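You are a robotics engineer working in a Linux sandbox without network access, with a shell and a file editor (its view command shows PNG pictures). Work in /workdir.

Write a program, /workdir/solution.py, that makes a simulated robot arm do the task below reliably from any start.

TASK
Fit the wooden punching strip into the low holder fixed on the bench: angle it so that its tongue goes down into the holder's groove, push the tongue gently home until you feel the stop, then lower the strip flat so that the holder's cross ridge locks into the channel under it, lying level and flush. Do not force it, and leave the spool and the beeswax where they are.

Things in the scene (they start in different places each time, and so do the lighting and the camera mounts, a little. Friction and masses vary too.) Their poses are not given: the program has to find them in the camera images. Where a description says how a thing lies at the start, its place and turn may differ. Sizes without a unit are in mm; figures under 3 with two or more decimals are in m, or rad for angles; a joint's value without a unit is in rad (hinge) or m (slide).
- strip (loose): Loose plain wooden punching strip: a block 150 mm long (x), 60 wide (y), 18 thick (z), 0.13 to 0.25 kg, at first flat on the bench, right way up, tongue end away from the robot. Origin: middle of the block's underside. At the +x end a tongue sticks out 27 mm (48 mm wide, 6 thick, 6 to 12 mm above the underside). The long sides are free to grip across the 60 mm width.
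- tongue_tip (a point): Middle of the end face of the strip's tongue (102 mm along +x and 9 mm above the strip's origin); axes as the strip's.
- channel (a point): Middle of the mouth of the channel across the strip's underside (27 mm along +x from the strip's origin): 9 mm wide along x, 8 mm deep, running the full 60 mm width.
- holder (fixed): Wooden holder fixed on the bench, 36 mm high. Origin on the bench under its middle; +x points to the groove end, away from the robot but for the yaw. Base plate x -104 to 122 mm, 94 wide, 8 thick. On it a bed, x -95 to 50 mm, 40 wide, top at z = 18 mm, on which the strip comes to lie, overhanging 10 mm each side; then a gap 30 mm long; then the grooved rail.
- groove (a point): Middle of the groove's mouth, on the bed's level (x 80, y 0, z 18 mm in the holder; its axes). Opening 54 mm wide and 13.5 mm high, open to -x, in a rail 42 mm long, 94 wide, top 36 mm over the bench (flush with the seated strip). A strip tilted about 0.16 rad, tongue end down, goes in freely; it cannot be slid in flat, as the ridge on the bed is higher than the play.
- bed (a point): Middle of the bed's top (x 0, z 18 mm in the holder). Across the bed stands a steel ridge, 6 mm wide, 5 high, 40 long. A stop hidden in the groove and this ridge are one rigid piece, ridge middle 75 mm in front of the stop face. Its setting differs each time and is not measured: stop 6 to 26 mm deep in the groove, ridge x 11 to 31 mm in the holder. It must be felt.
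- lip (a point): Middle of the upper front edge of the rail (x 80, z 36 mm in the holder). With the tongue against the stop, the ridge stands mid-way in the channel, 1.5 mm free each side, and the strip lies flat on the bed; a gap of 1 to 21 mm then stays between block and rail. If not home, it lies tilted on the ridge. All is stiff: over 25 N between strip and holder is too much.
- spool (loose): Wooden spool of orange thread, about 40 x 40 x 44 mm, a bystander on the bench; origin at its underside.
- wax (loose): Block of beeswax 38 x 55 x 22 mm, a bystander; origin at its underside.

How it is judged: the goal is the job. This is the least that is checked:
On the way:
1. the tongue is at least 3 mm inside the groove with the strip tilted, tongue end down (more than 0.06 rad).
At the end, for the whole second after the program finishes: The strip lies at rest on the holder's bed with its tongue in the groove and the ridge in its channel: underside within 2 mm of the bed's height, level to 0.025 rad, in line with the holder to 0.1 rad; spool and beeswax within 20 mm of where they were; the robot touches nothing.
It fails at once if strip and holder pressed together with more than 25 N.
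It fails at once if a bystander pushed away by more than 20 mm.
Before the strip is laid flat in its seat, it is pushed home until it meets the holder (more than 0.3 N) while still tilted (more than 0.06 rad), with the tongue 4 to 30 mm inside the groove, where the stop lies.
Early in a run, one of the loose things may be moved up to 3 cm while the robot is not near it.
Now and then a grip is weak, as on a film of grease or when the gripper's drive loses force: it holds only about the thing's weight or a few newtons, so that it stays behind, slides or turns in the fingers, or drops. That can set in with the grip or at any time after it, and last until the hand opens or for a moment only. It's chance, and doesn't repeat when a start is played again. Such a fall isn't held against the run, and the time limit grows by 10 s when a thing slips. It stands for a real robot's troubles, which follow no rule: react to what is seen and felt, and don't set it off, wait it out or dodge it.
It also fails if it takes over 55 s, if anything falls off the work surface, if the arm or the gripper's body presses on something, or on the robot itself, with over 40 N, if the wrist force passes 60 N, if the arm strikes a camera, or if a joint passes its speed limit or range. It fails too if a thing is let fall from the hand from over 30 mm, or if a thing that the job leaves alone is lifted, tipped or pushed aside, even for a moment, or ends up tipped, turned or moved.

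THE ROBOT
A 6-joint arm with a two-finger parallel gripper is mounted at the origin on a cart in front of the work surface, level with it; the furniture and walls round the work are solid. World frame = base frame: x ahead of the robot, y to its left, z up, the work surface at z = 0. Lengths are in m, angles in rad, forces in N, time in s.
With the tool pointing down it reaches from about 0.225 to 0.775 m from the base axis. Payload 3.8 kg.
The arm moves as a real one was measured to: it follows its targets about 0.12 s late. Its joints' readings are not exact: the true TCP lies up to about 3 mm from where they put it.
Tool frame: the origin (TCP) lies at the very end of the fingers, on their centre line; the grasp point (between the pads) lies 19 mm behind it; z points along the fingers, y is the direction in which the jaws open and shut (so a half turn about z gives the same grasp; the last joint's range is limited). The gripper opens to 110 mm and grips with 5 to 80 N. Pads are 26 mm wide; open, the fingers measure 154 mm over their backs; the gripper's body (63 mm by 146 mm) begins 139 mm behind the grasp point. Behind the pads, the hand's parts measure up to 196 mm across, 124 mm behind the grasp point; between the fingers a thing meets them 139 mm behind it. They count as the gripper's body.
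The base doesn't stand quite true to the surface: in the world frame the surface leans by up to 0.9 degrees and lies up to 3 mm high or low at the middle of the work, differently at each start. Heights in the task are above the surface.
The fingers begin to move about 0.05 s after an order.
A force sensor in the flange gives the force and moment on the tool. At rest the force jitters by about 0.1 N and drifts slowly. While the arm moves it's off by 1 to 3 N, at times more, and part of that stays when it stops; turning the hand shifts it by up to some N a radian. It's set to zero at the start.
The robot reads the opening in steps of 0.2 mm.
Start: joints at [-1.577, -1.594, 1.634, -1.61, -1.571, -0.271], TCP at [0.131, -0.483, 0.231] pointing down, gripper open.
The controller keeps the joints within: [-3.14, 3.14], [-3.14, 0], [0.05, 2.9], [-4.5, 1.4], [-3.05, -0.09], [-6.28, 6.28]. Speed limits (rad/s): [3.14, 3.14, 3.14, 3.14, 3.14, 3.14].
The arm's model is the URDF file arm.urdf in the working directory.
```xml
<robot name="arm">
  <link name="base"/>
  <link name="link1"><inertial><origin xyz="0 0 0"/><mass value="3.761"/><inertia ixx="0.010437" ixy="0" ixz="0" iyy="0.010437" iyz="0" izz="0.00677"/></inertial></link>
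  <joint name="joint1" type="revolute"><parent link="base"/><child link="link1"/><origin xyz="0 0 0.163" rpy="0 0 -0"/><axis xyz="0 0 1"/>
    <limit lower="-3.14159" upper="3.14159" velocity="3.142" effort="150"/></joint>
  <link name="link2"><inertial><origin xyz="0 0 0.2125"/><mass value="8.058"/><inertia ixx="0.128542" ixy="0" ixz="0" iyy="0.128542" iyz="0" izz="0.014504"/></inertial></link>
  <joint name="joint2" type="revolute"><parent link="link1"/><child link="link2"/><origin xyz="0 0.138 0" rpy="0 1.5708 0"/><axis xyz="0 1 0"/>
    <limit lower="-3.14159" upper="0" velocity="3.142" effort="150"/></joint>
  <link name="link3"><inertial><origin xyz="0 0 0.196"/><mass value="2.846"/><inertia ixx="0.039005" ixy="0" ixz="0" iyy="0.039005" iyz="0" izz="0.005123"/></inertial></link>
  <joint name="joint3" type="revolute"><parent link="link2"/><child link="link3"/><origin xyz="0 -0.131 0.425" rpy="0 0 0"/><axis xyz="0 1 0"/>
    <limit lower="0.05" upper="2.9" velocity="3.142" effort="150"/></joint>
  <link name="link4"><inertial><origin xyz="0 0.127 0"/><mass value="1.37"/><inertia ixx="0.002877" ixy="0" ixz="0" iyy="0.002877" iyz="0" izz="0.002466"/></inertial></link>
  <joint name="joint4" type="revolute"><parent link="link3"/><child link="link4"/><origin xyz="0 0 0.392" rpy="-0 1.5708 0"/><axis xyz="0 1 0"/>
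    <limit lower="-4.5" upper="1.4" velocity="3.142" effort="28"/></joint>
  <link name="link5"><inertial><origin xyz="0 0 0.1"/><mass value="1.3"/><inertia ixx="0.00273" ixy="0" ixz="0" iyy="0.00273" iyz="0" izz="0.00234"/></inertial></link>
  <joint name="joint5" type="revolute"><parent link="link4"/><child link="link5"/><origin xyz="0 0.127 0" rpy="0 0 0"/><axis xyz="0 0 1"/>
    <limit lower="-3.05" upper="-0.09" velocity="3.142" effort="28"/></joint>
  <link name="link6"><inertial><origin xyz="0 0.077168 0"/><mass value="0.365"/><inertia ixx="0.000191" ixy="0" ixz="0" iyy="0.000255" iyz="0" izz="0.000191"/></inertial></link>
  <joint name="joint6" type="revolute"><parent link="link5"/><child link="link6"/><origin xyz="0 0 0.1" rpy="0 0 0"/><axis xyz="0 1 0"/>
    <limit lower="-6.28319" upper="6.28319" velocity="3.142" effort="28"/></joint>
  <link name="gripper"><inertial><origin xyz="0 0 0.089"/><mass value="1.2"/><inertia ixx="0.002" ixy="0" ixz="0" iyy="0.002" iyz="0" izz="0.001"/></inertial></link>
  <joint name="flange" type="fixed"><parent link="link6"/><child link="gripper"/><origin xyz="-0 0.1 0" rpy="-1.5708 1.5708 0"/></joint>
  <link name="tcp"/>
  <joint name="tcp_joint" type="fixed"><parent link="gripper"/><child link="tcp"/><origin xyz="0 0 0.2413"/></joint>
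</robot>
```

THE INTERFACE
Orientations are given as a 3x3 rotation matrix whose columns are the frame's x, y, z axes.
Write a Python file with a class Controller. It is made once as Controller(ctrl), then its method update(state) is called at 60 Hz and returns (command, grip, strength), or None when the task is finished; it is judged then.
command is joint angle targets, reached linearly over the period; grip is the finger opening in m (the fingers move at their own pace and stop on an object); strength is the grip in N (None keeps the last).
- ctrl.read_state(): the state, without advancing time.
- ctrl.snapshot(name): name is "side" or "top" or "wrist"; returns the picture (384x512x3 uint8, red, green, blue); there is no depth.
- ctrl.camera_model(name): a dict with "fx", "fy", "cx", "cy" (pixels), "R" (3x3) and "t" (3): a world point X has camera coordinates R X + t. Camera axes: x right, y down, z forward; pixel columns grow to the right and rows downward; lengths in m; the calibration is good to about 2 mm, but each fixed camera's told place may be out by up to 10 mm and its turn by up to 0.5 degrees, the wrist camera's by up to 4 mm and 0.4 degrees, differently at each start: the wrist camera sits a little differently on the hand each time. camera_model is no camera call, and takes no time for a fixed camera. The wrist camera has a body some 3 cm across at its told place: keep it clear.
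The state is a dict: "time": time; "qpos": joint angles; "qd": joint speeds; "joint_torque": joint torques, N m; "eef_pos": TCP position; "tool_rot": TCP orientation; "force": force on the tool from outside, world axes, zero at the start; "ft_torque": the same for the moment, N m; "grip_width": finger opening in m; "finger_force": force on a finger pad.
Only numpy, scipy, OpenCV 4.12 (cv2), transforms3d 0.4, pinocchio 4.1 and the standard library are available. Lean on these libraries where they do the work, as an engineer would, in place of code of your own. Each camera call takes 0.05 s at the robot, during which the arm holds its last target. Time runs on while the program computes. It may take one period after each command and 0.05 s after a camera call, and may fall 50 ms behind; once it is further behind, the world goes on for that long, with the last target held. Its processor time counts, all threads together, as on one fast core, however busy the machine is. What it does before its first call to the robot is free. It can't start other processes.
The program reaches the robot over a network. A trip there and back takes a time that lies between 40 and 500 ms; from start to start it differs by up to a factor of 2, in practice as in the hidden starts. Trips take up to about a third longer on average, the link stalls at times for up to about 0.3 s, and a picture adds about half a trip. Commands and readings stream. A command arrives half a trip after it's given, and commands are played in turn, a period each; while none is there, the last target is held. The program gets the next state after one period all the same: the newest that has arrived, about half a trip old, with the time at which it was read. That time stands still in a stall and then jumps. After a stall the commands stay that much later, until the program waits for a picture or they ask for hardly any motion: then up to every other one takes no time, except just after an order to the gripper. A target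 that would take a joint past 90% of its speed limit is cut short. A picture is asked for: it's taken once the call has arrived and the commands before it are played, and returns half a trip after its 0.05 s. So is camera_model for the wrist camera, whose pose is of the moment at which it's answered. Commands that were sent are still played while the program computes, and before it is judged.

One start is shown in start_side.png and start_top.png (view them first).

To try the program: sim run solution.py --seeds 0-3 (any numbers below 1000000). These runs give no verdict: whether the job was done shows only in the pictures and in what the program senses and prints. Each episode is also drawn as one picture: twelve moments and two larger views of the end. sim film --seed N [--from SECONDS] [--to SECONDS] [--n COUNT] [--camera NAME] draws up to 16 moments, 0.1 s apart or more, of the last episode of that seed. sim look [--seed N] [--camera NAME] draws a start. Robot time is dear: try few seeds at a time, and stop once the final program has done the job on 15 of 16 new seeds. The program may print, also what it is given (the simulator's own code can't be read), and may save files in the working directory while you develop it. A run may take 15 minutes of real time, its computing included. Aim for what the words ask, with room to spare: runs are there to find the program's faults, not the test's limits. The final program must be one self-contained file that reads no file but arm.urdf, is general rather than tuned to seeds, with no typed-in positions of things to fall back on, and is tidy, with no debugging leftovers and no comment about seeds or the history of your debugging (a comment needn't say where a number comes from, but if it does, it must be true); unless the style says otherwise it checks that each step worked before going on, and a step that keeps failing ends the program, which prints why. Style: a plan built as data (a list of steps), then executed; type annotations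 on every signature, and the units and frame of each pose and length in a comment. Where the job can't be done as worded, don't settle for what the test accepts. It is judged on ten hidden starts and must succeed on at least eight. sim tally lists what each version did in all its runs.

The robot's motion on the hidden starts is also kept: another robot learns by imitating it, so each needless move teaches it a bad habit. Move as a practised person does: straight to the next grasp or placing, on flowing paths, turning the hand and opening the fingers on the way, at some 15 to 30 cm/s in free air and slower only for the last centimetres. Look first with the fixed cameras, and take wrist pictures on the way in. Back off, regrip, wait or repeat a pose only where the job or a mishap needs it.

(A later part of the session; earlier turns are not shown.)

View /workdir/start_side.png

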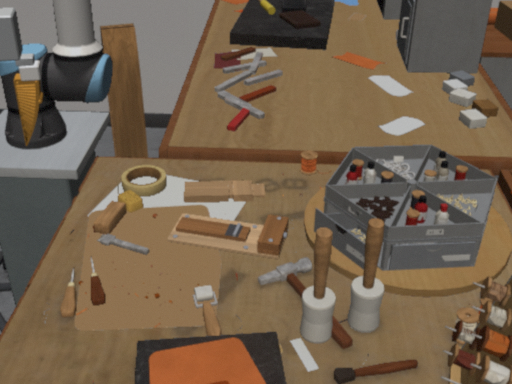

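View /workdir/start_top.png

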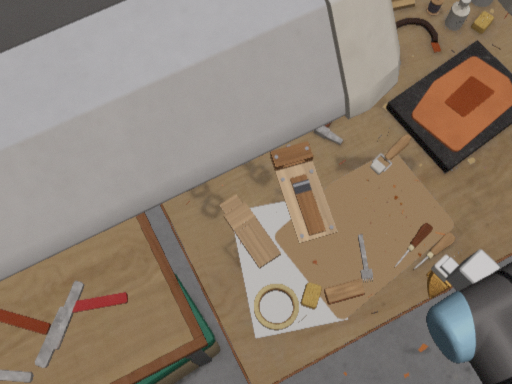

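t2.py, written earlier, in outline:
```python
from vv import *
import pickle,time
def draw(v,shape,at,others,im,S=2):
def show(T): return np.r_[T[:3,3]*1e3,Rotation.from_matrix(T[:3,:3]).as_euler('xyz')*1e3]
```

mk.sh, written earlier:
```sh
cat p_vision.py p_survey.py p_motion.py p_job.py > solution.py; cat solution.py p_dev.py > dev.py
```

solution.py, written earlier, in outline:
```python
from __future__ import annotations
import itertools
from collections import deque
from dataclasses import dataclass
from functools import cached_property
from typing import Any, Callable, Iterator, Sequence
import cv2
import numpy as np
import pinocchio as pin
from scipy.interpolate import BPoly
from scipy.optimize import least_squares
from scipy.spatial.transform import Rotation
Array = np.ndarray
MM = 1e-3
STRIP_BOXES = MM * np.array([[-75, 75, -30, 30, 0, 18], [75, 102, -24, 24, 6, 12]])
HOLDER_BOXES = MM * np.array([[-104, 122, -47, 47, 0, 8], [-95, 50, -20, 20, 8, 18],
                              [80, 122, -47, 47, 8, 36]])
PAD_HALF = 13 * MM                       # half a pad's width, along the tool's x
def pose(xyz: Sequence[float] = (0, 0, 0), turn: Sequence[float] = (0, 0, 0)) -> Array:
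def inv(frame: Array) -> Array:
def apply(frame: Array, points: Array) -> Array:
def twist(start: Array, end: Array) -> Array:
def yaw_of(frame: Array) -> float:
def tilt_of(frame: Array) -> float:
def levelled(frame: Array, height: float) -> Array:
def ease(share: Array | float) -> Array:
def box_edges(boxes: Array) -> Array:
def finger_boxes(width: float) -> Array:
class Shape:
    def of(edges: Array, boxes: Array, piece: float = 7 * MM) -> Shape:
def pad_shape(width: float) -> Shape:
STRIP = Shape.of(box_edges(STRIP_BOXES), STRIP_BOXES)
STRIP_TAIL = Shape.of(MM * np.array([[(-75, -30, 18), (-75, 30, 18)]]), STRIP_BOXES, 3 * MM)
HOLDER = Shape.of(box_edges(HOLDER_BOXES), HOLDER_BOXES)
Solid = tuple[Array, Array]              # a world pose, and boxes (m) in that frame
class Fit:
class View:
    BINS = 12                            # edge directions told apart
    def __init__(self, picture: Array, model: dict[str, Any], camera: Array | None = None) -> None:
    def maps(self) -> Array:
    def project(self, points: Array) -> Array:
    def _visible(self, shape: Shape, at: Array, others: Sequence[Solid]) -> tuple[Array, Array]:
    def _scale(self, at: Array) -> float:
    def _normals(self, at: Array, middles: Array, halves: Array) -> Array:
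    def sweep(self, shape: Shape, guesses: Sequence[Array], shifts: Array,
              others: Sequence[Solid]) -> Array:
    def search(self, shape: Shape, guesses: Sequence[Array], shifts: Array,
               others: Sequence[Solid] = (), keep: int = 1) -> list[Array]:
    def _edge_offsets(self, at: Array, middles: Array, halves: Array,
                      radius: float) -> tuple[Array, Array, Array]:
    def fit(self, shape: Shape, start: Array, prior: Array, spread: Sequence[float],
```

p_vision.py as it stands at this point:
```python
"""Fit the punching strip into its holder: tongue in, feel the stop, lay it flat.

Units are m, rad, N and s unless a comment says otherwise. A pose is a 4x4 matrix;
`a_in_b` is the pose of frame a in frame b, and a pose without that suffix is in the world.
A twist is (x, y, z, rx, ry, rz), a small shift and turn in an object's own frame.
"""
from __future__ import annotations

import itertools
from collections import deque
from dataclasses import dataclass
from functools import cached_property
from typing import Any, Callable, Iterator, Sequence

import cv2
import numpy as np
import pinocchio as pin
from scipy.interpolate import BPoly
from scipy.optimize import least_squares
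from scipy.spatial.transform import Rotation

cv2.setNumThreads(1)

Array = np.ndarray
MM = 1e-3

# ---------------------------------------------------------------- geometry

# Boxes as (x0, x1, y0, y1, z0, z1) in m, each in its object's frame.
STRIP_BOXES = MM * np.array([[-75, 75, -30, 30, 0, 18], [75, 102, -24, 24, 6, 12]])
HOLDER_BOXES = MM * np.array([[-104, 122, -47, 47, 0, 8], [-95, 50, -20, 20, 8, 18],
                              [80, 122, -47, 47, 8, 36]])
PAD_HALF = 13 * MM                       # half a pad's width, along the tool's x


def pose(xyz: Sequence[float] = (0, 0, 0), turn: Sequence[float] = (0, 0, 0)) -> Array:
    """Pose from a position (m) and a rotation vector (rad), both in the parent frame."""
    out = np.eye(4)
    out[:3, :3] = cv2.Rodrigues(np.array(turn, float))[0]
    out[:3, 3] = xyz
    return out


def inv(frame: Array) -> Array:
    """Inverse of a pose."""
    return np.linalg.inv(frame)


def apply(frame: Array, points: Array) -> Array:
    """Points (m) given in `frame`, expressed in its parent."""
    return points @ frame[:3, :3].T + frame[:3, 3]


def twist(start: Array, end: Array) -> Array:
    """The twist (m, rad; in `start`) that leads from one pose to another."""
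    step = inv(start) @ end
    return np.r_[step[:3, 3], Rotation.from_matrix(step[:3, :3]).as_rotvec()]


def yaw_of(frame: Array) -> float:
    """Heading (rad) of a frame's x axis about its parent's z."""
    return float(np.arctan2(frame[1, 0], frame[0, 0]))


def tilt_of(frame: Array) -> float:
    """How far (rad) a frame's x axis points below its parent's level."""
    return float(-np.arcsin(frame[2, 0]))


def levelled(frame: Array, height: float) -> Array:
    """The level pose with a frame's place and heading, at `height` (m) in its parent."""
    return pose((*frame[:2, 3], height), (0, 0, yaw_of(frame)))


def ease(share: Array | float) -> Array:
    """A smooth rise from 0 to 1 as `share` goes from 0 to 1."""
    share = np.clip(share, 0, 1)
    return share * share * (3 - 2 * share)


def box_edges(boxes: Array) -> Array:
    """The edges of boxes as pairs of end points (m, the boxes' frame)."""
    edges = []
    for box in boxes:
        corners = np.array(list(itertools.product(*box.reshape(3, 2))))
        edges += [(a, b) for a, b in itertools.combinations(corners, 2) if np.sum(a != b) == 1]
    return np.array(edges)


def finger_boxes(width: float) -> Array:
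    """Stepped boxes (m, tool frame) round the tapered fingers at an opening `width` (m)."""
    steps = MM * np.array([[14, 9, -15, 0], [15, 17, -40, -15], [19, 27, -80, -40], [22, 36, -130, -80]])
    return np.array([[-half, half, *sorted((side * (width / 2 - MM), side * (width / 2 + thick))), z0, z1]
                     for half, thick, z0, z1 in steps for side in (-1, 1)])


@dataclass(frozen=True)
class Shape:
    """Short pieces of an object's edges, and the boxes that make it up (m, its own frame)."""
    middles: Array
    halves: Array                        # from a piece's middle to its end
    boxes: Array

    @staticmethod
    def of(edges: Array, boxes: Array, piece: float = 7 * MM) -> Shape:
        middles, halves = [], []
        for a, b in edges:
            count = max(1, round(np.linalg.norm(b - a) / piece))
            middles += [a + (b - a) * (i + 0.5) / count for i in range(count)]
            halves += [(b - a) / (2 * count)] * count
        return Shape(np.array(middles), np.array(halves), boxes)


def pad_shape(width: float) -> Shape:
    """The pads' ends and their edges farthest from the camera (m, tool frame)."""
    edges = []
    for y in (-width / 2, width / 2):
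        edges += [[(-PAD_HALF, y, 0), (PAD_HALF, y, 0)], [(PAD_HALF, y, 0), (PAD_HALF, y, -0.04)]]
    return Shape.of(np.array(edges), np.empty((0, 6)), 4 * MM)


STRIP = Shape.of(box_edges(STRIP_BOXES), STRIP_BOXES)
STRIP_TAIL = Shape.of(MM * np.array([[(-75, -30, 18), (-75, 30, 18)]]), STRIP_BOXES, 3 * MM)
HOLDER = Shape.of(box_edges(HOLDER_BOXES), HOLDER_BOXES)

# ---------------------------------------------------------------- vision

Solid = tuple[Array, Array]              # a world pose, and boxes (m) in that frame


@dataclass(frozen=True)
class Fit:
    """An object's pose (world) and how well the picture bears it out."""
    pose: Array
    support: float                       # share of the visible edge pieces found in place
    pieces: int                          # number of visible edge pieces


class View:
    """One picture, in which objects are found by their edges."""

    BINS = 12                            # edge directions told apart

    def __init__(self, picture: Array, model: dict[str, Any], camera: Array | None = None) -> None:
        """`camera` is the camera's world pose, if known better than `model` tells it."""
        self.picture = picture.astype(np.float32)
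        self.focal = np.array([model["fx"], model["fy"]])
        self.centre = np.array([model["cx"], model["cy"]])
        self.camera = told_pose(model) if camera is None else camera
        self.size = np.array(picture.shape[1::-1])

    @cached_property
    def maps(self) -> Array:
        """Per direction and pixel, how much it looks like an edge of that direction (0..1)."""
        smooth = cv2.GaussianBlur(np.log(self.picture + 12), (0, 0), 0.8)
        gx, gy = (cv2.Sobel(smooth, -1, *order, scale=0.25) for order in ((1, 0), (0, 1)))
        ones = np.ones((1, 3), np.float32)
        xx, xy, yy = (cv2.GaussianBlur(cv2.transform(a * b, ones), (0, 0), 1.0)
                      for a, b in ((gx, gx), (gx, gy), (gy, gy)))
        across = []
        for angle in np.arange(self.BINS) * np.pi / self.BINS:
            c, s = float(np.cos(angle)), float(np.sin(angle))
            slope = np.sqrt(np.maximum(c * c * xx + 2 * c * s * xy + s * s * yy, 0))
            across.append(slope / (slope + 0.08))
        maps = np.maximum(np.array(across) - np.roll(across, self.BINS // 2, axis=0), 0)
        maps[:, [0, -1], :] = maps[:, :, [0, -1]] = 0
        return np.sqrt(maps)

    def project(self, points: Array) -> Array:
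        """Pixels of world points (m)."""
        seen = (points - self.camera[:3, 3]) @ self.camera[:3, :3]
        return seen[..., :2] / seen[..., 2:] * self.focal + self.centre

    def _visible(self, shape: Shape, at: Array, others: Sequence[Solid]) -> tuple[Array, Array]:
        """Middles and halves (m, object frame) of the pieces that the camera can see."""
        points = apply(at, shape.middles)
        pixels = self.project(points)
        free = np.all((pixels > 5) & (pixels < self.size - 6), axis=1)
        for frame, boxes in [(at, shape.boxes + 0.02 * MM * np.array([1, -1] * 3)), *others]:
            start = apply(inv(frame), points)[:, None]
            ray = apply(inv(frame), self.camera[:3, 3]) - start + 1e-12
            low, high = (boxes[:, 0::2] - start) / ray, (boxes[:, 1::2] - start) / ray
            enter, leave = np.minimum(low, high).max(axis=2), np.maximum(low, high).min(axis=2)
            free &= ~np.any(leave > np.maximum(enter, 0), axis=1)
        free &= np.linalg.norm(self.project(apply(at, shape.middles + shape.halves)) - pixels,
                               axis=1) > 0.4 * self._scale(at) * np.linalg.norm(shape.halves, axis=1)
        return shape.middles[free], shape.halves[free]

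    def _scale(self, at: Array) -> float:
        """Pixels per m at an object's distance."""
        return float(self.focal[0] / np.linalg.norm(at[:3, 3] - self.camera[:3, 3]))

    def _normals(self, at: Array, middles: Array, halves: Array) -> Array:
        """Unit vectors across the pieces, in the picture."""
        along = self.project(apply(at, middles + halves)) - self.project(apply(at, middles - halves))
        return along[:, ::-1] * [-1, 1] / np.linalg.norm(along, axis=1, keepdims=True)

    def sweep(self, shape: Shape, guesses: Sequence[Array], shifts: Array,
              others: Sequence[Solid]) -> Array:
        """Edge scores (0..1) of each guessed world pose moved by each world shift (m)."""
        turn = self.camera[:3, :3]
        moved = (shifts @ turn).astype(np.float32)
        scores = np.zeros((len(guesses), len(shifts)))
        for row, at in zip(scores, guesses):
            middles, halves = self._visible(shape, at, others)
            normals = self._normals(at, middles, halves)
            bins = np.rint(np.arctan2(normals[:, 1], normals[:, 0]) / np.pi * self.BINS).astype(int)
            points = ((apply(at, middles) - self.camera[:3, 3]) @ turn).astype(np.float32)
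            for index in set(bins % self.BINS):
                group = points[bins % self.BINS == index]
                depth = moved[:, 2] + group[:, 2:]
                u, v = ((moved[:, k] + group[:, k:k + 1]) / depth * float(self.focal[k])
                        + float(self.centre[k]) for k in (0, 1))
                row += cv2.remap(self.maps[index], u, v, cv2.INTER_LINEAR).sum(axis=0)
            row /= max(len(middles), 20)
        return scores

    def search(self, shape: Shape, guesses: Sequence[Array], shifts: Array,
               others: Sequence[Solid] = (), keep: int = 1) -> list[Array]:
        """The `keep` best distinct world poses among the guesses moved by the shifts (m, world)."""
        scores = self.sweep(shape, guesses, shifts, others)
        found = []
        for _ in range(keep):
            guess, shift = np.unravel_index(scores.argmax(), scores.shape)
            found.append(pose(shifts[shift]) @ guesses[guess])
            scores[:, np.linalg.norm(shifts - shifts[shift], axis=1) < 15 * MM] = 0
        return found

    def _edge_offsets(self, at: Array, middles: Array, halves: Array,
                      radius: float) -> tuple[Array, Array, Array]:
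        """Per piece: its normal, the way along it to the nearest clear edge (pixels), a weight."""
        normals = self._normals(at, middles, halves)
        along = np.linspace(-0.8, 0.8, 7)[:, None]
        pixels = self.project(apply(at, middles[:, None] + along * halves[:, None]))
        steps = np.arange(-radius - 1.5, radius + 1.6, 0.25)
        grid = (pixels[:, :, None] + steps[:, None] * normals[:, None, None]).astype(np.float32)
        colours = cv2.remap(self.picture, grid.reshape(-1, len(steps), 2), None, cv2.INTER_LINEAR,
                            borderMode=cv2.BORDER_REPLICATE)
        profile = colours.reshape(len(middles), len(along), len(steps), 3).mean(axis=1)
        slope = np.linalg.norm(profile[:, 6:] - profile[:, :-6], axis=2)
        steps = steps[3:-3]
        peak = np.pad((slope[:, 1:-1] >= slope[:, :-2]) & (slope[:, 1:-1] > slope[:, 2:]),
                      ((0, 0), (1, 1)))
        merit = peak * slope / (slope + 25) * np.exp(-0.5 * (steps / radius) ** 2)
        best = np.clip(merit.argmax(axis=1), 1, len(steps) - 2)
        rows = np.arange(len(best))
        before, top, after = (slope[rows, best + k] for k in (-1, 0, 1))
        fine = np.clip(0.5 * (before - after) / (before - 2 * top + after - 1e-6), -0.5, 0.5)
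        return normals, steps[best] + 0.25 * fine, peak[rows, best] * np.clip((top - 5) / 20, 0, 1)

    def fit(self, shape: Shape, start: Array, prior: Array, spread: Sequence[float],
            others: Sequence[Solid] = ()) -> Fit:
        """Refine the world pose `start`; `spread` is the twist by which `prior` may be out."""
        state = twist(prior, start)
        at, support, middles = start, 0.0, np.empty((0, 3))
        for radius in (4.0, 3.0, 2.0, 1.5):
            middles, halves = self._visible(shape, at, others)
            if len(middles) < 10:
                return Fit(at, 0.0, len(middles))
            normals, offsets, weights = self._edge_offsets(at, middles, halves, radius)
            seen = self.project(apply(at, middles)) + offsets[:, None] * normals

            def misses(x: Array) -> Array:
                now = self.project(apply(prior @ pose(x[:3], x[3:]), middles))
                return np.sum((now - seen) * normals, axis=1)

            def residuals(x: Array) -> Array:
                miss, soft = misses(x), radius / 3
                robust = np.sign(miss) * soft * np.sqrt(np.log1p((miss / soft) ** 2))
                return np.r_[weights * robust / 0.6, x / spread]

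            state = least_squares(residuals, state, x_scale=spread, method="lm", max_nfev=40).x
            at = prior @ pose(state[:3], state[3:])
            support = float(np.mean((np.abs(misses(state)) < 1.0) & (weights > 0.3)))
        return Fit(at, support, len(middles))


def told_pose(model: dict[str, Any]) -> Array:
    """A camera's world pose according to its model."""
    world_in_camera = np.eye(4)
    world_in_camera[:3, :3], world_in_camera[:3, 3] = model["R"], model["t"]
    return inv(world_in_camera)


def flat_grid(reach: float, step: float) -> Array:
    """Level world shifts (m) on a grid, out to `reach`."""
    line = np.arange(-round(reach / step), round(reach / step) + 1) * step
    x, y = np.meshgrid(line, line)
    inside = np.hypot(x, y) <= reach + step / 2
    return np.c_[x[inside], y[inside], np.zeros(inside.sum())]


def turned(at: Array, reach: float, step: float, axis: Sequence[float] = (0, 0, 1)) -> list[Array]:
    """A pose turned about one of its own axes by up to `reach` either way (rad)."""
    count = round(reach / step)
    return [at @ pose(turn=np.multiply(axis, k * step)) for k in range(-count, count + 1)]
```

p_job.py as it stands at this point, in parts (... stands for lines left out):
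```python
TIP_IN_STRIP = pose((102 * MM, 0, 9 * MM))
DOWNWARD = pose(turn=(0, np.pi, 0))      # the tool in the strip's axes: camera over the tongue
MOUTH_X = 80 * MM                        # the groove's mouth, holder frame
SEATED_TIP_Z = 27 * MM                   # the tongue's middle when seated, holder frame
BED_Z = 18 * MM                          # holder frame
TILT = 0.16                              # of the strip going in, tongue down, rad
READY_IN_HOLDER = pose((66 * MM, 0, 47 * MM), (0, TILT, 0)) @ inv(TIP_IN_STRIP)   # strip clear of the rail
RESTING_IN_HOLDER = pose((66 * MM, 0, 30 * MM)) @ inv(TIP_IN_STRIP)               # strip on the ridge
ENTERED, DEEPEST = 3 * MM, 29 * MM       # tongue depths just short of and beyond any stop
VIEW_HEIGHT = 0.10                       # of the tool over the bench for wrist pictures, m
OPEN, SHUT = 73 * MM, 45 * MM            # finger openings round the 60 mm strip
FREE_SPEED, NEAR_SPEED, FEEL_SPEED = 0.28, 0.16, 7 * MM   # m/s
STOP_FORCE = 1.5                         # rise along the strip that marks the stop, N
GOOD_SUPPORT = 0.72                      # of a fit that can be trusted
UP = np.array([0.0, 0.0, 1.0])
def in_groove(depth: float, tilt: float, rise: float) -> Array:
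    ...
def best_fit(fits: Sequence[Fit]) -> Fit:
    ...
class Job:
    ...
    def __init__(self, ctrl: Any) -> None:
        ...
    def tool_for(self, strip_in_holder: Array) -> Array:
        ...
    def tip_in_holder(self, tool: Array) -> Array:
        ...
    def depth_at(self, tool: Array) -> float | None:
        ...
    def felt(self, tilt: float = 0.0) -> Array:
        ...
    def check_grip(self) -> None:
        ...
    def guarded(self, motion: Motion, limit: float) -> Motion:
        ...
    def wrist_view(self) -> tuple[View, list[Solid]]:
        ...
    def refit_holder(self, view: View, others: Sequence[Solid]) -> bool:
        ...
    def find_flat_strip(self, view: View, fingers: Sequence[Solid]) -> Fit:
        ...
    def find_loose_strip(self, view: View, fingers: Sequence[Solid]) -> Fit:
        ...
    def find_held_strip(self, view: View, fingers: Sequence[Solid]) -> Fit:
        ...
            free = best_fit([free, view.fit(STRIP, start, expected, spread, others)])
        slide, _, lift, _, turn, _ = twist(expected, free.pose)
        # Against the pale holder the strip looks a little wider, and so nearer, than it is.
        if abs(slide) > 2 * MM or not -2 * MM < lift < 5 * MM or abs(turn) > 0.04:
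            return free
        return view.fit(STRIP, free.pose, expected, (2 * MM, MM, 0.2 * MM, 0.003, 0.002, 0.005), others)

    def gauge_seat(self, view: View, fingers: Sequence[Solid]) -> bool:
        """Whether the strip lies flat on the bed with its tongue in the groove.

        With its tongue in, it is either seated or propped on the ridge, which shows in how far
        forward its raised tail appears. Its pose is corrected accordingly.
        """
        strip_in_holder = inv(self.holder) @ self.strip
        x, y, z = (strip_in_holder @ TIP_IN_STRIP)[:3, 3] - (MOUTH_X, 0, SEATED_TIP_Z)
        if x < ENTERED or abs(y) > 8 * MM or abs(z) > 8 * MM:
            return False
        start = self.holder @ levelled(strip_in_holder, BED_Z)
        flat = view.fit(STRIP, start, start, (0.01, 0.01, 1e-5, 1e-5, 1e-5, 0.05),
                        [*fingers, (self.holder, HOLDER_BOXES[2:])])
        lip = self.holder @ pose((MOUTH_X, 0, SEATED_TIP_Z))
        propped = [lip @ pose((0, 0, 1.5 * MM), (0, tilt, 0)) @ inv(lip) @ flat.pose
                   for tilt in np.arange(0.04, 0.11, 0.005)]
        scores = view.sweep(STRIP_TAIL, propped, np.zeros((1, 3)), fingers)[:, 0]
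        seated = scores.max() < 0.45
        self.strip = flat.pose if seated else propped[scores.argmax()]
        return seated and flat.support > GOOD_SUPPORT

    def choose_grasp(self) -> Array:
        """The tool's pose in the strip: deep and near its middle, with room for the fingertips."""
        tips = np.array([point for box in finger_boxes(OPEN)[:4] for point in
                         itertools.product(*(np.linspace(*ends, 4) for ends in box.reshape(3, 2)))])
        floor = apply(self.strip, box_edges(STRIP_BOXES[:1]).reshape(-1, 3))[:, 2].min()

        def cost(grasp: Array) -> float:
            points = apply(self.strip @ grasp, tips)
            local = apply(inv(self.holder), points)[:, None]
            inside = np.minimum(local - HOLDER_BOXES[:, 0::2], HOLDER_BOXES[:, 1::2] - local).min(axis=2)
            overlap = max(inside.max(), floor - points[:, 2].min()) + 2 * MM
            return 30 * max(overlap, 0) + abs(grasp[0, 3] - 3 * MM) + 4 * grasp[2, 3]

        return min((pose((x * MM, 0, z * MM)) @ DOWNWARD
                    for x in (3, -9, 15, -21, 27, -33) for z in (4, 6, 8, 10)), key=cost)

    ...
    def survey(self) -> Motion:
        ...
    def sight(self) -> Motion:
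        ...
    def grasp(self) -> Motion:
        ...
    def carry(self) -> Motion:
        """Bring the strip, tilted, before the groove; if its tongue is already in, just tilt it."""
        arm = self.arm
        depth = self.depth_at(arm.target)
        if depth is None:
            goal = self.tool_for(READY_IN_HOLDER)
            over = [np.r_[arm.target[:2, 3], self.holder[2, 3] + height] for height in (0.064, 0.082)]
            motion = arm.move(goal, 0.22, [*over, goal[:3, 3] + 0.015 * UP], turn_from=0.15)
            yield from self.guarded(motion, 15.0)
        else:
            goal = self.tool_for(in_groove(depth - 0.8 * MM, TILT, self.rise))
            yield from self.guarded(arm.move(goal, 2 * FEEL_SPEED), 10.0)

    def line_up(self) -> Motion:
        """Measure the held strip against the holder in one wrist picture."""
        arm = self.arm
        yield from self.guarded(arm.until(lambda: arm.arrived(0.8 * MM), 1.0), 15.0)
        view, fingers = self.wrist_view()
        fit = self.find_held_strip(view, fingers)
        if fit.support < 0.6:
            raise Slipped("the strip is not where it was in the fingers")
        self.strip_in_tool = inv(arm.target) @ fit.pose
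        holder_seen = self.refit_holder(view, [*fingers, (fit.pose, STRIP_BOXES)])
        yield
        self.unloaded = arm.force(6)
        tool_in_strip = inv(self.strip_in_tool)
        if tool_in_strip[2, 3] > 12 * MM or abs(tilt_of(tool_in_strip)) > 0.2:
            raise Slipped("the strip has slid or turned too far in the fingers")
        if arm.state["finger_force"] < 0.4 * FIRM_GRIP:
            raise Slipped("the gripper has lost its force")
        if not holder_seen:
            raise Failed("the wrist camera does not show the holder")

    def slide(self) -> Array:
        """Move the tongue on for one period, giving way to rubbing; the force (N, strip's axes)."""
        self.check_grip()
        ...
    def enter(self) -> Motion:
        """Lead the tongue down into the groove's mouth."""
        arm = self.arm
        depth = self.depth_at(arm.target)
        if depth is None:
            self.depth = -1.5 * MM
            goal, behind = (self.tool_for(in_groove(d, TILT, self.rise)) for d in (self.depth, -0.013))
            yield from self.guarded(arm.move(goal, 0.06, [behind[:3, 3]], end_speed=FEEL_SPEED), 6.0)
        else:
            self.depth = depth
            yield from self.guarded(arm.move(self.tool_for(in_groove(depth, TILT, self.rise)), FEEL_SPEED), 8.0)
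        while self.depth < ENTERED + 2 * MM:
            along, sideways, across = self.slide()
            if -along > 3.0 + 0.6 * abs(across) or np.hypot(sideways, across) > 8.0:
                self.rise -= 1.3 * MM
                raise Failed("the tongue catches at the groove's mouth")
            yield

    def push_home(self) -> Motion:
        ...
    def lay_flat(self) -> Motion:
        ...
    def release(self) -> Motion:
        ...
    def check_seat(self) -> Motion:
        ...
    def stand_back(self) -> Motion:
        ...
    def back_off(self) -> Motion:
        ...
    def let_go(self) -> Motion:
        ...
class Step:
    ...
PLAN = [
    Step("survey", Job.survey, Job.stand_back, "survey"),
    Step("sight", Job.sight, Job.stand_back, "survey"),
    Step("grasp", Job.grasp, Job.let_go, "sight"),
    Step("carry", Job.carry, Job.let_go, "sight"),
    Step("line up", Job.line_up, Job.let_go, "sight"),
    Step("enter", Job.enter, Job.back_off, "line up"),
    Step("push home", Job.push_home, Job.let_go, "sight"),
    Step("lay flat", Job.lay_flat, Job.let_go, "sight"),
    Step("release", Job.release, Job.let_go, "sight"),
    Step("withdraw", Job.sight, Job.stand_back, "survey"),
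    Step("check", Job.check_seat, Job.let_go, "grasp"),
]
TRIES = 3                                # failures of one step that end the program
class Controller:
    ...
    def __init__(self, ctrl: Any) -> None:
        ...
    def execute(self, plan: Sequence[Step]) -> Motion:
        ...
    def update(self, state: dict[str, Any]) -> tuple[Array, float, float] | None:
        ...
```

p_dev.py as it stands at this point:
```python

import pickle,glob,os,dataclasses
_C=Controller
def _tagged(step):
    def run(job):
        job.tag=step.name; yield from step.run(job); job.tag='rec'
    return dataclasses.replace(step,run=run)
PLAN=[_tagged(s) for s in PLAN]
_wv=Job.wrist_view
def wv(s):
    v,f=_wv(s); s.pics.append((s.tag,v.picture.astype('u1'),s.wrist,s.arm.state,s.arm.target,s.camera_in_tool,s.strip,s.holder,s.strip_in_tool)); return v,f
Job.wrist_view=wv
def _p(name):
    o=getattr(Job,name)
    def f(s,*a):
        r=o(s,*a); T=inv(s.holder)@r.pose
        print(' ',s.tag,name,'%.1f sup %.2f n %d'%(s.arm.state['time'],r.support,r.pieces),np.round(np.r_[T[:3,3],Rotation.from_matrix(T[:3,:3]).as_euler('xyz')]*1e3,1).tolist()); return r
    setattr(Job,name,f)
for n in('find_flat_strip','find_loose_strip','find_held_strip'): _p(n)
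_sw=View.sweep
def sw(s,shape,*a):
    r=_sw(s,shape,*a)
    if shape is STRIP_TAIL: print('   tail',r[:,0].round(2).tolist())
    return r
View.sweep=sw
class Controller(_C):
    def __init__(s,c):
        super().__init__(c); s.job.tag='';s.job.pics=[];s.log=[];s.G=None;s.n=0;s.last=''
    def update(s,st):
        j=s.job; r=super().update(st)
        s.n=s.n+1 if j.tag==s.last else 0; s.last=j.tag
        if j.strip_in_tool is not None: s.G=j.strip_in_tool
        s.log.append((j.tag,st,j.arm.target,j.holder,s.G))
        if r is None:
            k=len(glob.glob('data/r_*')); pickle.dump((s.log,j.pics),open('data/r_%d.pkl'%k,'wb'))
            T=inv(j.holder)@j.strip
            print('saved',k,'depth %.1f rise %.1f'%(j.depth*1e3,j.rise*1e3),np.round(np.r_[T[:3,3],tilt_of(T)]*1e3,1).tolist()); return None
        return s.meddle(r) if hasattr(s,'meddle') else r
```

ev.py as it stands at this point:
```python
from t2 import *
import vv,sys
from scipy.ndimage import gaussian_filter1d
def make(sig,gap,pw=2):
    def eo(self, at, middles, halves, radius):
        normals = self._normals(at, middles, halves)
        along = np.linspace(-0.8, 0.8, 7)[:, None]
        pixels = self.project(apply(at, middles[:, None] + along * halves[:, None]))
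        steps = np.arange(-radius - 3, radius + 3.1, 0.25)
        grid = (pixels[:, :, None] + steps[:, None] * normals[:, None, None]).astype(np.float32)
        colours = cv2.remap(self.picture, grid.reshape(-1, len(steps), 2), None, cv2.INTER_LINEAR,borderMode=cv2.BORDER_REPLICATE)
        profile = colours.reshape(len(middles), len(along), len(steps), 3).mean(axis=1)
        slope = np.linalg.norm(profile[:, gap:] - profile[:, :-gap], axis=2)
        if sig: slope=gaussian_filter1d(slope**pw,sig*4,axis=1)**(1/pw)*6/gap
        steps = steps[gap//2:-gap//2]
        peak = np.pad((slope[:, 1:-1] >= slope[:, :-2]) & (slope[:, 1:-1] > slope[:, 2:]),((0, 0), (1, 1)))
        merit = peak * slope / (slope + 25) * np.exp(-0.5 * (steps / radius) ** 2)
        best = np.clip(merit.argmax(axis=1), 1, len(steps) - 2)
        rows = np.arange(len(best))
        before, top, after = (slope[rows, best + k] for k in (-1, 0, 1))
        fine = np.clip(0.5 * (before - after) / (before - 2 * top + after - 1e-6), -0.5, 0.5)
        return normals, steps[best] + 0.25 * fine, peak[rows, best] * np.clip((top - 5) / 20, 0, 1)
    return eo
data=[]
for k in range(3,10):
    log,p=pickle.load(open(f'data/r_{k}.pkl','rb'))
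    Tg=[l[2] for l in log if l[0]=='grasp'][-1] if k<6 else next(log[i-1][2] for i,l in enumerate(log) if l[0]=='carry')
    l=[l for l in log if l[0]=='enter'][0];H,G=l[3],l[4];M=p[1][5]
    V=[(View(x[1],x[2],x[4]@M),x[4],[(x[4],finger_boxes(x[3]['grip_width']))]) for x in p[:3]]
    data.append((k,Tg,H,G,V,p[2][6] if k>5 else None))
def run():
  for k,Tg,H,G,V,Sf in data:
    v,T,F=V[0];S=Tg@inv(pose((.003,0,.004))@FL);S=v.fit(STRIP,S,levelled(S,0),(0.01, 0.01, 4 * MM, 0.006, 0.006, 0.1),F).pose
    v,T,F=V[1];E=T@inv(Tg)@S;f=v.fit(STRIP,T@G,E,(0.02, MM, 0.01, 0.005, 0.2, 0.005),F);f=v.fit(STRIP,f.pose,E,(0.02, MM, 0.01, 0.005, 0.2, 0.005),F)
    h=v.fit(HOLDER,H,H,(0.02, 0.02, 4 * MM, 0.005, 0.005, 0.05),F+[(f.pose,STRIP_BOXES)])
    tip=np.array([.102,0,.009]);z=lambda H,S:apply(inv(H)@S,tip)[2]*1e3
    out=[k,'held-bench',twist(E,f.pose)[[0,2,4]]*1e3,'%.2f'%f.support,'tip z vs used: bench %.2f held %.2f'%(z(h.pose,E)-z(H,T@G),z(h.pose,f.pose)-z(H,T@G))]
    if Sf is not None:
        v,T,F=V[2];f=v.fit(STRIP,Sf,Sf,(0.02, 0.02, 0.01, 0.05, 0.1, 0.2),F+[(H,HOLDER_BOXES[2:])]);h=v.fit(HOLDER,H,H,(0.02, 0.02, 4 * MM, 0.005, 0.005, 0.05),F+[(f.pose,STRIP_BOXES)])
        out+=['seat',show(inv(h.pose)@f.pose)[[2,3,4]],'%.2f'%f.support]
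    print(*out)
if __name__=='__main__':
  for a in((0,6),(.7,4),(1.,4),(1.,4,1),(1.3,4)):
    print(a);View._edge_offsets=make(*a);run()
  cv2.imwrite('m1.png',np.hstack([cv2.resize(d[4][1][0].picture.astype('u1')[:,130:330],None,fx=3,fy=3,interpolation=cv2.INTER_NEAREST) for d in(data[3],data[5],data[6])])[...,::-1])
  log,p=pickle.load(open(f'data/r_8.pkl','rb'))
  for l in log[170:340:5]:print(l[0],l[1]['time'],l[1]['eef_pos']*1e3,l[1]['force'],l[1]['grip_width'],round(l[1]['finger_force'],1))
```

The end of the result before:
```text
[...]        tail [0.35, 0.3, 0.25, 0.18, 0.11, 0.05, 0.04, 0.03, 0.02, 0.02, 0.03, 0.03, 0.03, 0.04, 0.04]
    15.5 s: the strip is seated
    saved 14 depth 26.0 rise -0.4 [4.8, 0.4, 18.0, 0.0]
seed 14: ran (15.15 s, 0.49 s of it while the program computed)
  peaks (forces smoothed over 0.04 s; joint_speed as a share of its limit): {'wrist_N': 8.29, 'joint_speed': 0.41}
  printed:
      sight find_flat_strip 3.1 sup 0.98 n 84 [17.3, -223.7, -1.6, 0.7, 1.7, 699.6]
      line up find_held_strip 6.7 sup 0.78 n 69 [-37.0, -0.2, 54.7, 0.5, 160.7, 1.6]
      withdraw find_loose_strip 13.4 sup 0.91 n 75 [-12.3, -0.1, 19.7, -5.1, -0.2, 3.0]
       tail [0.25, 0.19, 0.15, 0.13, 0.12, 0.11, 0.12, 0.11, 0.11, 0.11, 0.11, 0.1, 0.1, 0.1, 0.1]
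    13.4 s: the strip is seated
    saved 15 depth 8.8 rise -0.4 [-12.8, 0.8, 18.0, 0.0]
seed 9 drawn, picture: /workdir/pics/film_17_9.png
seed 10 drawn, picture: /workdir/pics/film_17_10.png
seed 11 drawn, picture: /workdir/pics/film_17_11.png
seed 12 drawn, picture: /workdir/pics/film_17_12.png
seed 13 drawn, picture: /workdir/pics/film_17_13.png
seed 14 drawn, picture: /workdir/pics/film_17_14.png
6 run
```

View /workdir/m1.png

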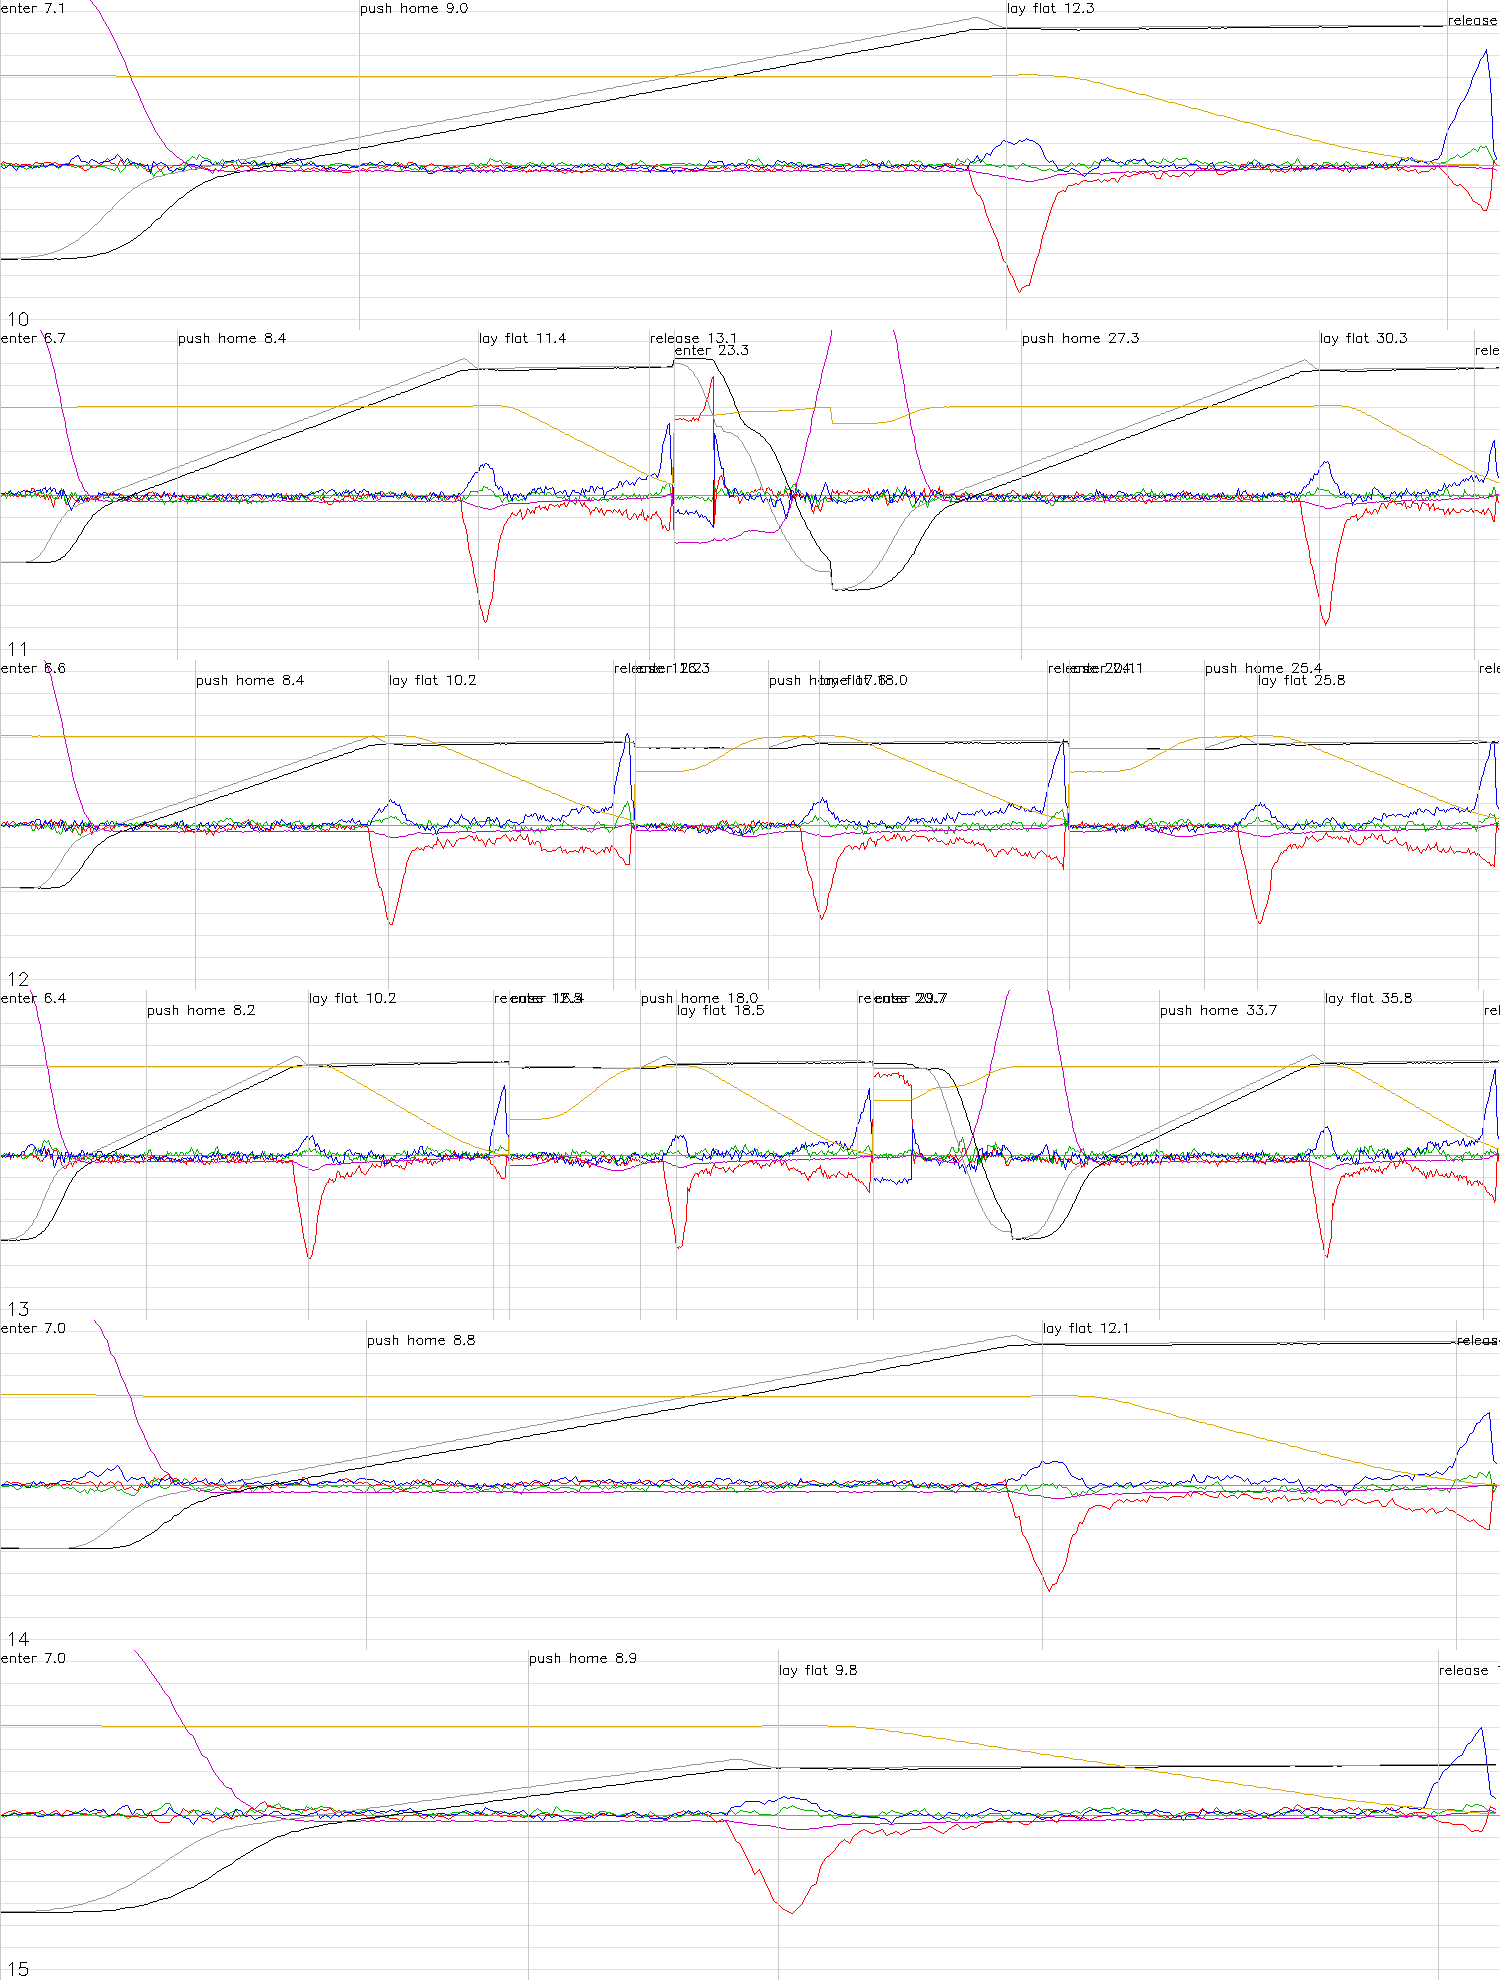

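```bash
cd /workdir; cat > ed.py <<'E'
def sub(f,*pairs):
    s=open(f).read()
    for a,b in pairs:
        assert s.count(a)==1,(a,s.count(a)); s=s.replace(a,b)
    open(f,'w').write(s)
def between(f,a,b,new):
    s=open(f).read();i=s.index(a);j=s.index(b,i);open(f,'w').write(s[:i]+new+s[j:])
E
python3 - <<'E'
from ed import *
sub('p_vision.py',("""            def residuals(x: Array) -> Array:
                miss, soft""","""            def residuals(change: Array) -> Array:
                x = state + change * spread
                miss, soft"""),
("""state = least_squares(residuals, state, x_scale=spread, method="lm", max_nfev=40).x""","""state = state + spread * least_squares(residuals, np.zeros(6), method="lm", max_nfev=60).x"""),
("STRIP_TAIL = Shape.of(MM * np.array([[(-75, -30, 18), (-75, 30, 18)]]), STRIP_BOXES, 3 * MM)\n",
"STRIP_FRONT, STRIP_TAIL = (Shape.of(MM * np.array([[(x, -30, 18), (x, 30, 18)]]), STRIP_BOXES, 3 * MM)\n                           for x in (75, -75))\n"))
between('p_job.py',"    def gauge_seat","    def choose_grasp",'''    def gauge_seat(self, view: View, fingers: Sequence[Solid]) -> bool:
        """Whether the strip lies flat on the bed with its tongue in the groove.

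        With its tongue in, it is either seated or propped on the ridge. Propped, it looks some
        pixels longer from above, so that its two ends do not both fit a seated strip.
        """
        strip_in_holder = inv(self.holder) @ self.strip
        x, y, z = (strip_in_holder @ TIP_IN_STRIP)[:3, 3] - (MOUTH_X, 0, SEATED_TIP_Z)
        if x < 0 or abs(y) > 8 * MM or abs(z) > 8 * MM:
            return False
        flat = self.holder @ levelled(strip_in_holder, BED_Z)
        shifts = np.outer(np.arange(-20, 21) * 0.25 * MM, flat[:3, 0])
        front, tail = (view.sweep(end, [flat], shifts, fingers)[0] for end in (STRIP_FRONT, STRIP_TAIL))
        both = np.minimum(front, tail)
        seated = x > ENTERED and both.max() > 0.45
        if seated:
            self.strip = pose(shifts[both.argmax()]) @ flat
        else:
            tilt = np.clip(tilt_of(strip_in_holder), 0.05, 0.08)
            mouth = self.holder @ pose((MOUTH_X, 0, SEATED_TIP_Z))
            self.strip = mouth @ pose((0, 0, 1.5 * MM), (0, tilt, 0)) @ inv(mouth) @ flat
        return bool(seated)

''')
sub('p_job.py',("depth - 0.8 * MM","depth - 0.3 * MM"),
("""            raise Failed("the wrist camera does not show the holder")
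""","""            raise Failed("the wrist camera does not show the holder")
        depth = self.depth_at(arm.target)
        if depth is not None:
            yield from self.guarded(arm.move(self.tool_for(in_groove(depth, TILT, self.rise)), FEEL_SPEED), 8.0)
"""),
("""            self.depth = depth
            yield from self.guarded(arm.move(self.tool_for(in_groove(depth, TILT, self.rise)), FEEL_SPEED), 8.0)
""","""            self.depth = depth
"""))
sub('p_dev.py',("if shape is STRIP_TAIL: print('   tail',r[:,0].round(2).tolist())","""if shape is STRIP_FRONT: s.fr=r[0]
    if shape is STRIP_TAIL: print('   ends %.2f'%np.minimum(s.fr,r[0]).max())"""))
E
sh mk.sh; cat p_vision.py p_survey.py > vv.py; cat > t9.py <<'E'
from solution import *
from t2 import show
import pickle,sys,time
for k in map(int,sys.argv[1:]):
  log,p=pickle.load(open(f'data/r_{k}.pkl','rb'))
  for tag,im,wm,st,T,M,S,H,G in p:
    j=Job.__new__(Job);j.strip=S;j.holder=H;j.strip_in_tool=G;j.arm=type('A',(),dict(target=T));F=[(T,finger_boxes(st['grip_width']))]
    v=View(im,wm,T@M);t=time.process_time()
    if tag=='sight' and st['time']<5:
        f=j.find_flat_strip(v,F);j.strip=f.pose;ok=j.refit_holder(v,F+[(f.pose,STRIP_BOXES)]);print(k,tag,show(f.pose),round(f.support,2),ok,show(j.holder),round(time.process_time()-t,2))
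    elif tag=='line up':
        if st['time']>9: continue
        E=T@G;f=v.fit(STRIP,E,E,(0.02, MM, 0.01, 0.005, 0.2, 0.005),F);print(k,'   held',twist(E,f.pose)[[0,2,4]]*1e3,round(f.support,2))
    else:
        f=j.find_loose_strip(v,F);j.strip=f.pose;j.refit_holder(v,F+[(f.pose,STRIP_BOXES)]);a=show(inv(j.holder)@j.strip)
        flat=j.holder@levelled(inv(j.holder)@j.strip,BED_Z);sh=np.outer(np.arange(-20,21)*.25*MM,flat[:3,0])
        fr=v.sweep(STRIP_FRONT,[flat],sh,F)[0];tl=[v.sweep(STRIP_TAIL,[flat@pose((d,0,0))],sh,F)[0] for d in(0,.004,.0055)]
        print(k,'  ',tag,a,round(f.support,2),j.gauge_seat(v,F),np.array([np.minimum(fr,x).max() for x in tl]),show(inv(j.holder)@j.strip)[0].round(1),round(time.process_time()-t,2))
E
python3 t9.py 6 7 8 9 10 11 12 13 14 15
```

```text
6 sight [ 435.51 -388.41   -2.66    1.37   -5.81   57.3 ] 1.0 True [ 519.36 -190.89    0.24    6.61   -1.14   81.29] 0.67
6    held [  0.22   2.28 -13.67] 0.99
6    withdraw [-13.1    1.03  20.43  17.06  -8.2   -3.49] 0.96 True [0.69 0.62 0.52] -14.8 0.34
7 sight [ 512.97 -378.37   -2.24    6.02    2.11 -125.36] 0.99 True [ 509.13 -225.5    -2.31   -1.9     0.31  124.06] 0.52
7    held [  0.22   2.67 -18.75] 0.98
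7    withdraw [ -6.44   0.86  18.31   5.69 -12.14  -3.3 ] 0.97 True [0.56 0.53 0.48] -9.2 0.35
8 sight [ 512.09 -154.1    -1.2     0.19   -0.76  184.06] 0.92 True [ 533.8  -312.55   -2.36   -1.93    3.19  113.74] 0.51
8    held [-0.21 -4.89 17.78] 0.89
8    withdraw [-7.07  0.24 21.57 11.89 48.88  7.26] 0.92 True [0.64 0.5  0.4 ] -8.8 0.37
8    withdraw [ -7.48  -0.15  21.57 -13.88  23.02   0.39] 0.89 True [0.56 0.4  0.32] -7.2 0.35
9 sight [ 535.02 -346.28   -0.48   -0.73    0.08  492.93] 1.0 True [ 511.06 -172.39    0.18    2.16   13.64 -163.17] 0.53
9    held [ 0.13  2.31 -7.2 ] 0.99
9    withdraw [ 3.98  1.29 20.99 15.88 -7.63 -0.42] 1.0 True [0.57 0.53 0.42] 3.2 0.29
9    withdraw [ 4.91  0.18 21.96 15.12  1.76  1.22] 1.0 True [0.57 0.51 0.41] 3.4 0.29
9    withdraw [ 4.98  0.15 22.01 14.51 10.28  1.4 ] 1.0 True [0.56 0.53 0.33] 3.2 1.64
10 sight [ 535.01 -346.28   -0.46   -0.67    0.1   493.01] 1.0 True [ 511.05 -172.38    0.15    2.14   13.65 -163.14] 0.33
10    held [ 0.13  2.34 -7.94] 0.99
10    withdraw [ 4.65  1.14 20.43  1.17 12.94  1.18] 0.98 True [0.57 0.52 0.43] 3.6 0.31
11 sight [ 560.29 -200.93   -4.22    0.55    1.85   61.34] 1.0 True [ 528.66 -326.47   -3.57    0.24   -4.8   -15.75] 0.5
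11    held [-0.14 -4.41 -3.75] 0.96
11    withdraw [  1.27   0.98  16.16 -18.67  34.65  -0.27] 0.97 True [0.54 0.53 0.46] 2.3 0.38
11    sight [ 3.6  -0.59 21.01 -2.53 81.76  8.31] 0.96 True [0.49 0.39 0.1 ] 0.6 0.35
11    withdraw [ 1.08  1.68 15.81  5.38 30.5  -0.8 ] 0.99 True [0.59 0.54 0.46] 2.3 0.2
12 sight [ 512.09 -154.11   -1.24    0.21   -0.76  184.11] 0.91 True [ 533.8  -312.54   -2.36   -1.76    3.19  113.63] 0.28
12    held [-1.1  -0.1   4.78] 0.99
12    withdraw [ -7.86  -0.28  21.08 -24.44  31.86   6.06] 0.93 True [0.62 0.49 0.39] -8.6 0.19
12    withdraw [-7.43 -0.32 21.71 -9.25 23.17  4.28] 0.94 True [0.58 0.4  0.35] -7.2 0.18
12    withdraw [ -7.4   -0.55  22.04 -24.2   16.17   4.38] 0.95 True [0.61 0.47 0.37] -7.7 0.24
13 sight [ 469.56 -314.57   -1.88   -0.08   -0.72  372.51] 0.89 True [ 546.49 -185.27   -2.13   -1.69   -4.27 -156.74] 0.31
13    held [ 0.09  1.25 -5.18] 0.98
13    withdraw [-4.54  0.84 19.61  9.23  0.53 -0.37] 0.99 True [0.56 0.51 0.45] -6.0 0.23
13    withdraw [-4.53  0.   19.74 13.22 -2.04  0.28] 1.0 True [0.57 0.53 0.45] -5.0 0.18
13    sight [ -6.62  -0.34  21.2  -12.14  38.81   4.82] 0.96 True [0.61 0.52 0.44] -8.6 0.18
13    withdraw [-4.82  1.22 19.02 21.92 -2.88 -3.68] 1.0 True [0.56 0.51 0.45] -6.3 0.18
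14 sight [ 576.05 -231.5    -0.12   -0.33    0.66 -660.51] 0.84 True [ 506.47 -378.27    0.27    6.26   -0.23 -117.81] 0.32
14    held [-0.38  1.32  4.9 ] 0.93
14    withdraw [ 5.02  0.25 20.62  5.5  -2.68 -3.8 ] 1.0 True [0.53 0.48 0.38] 4.3 0.26
15 sight [ 577.53 -393.47   -1.2     0.68    5.62  640.19] 1.0 True [ 574.52 -178.46   -2.67    2.72   -0.22  -40.33] 0.3
15    held [ -0.59   2.42 -12.35] 0.93
15    withdraw [-12.68   0.65  18.59 -11.19   1.53  10.4 ] 0.95 True [0.63 0.58 0.48] -13.4 0.23
```

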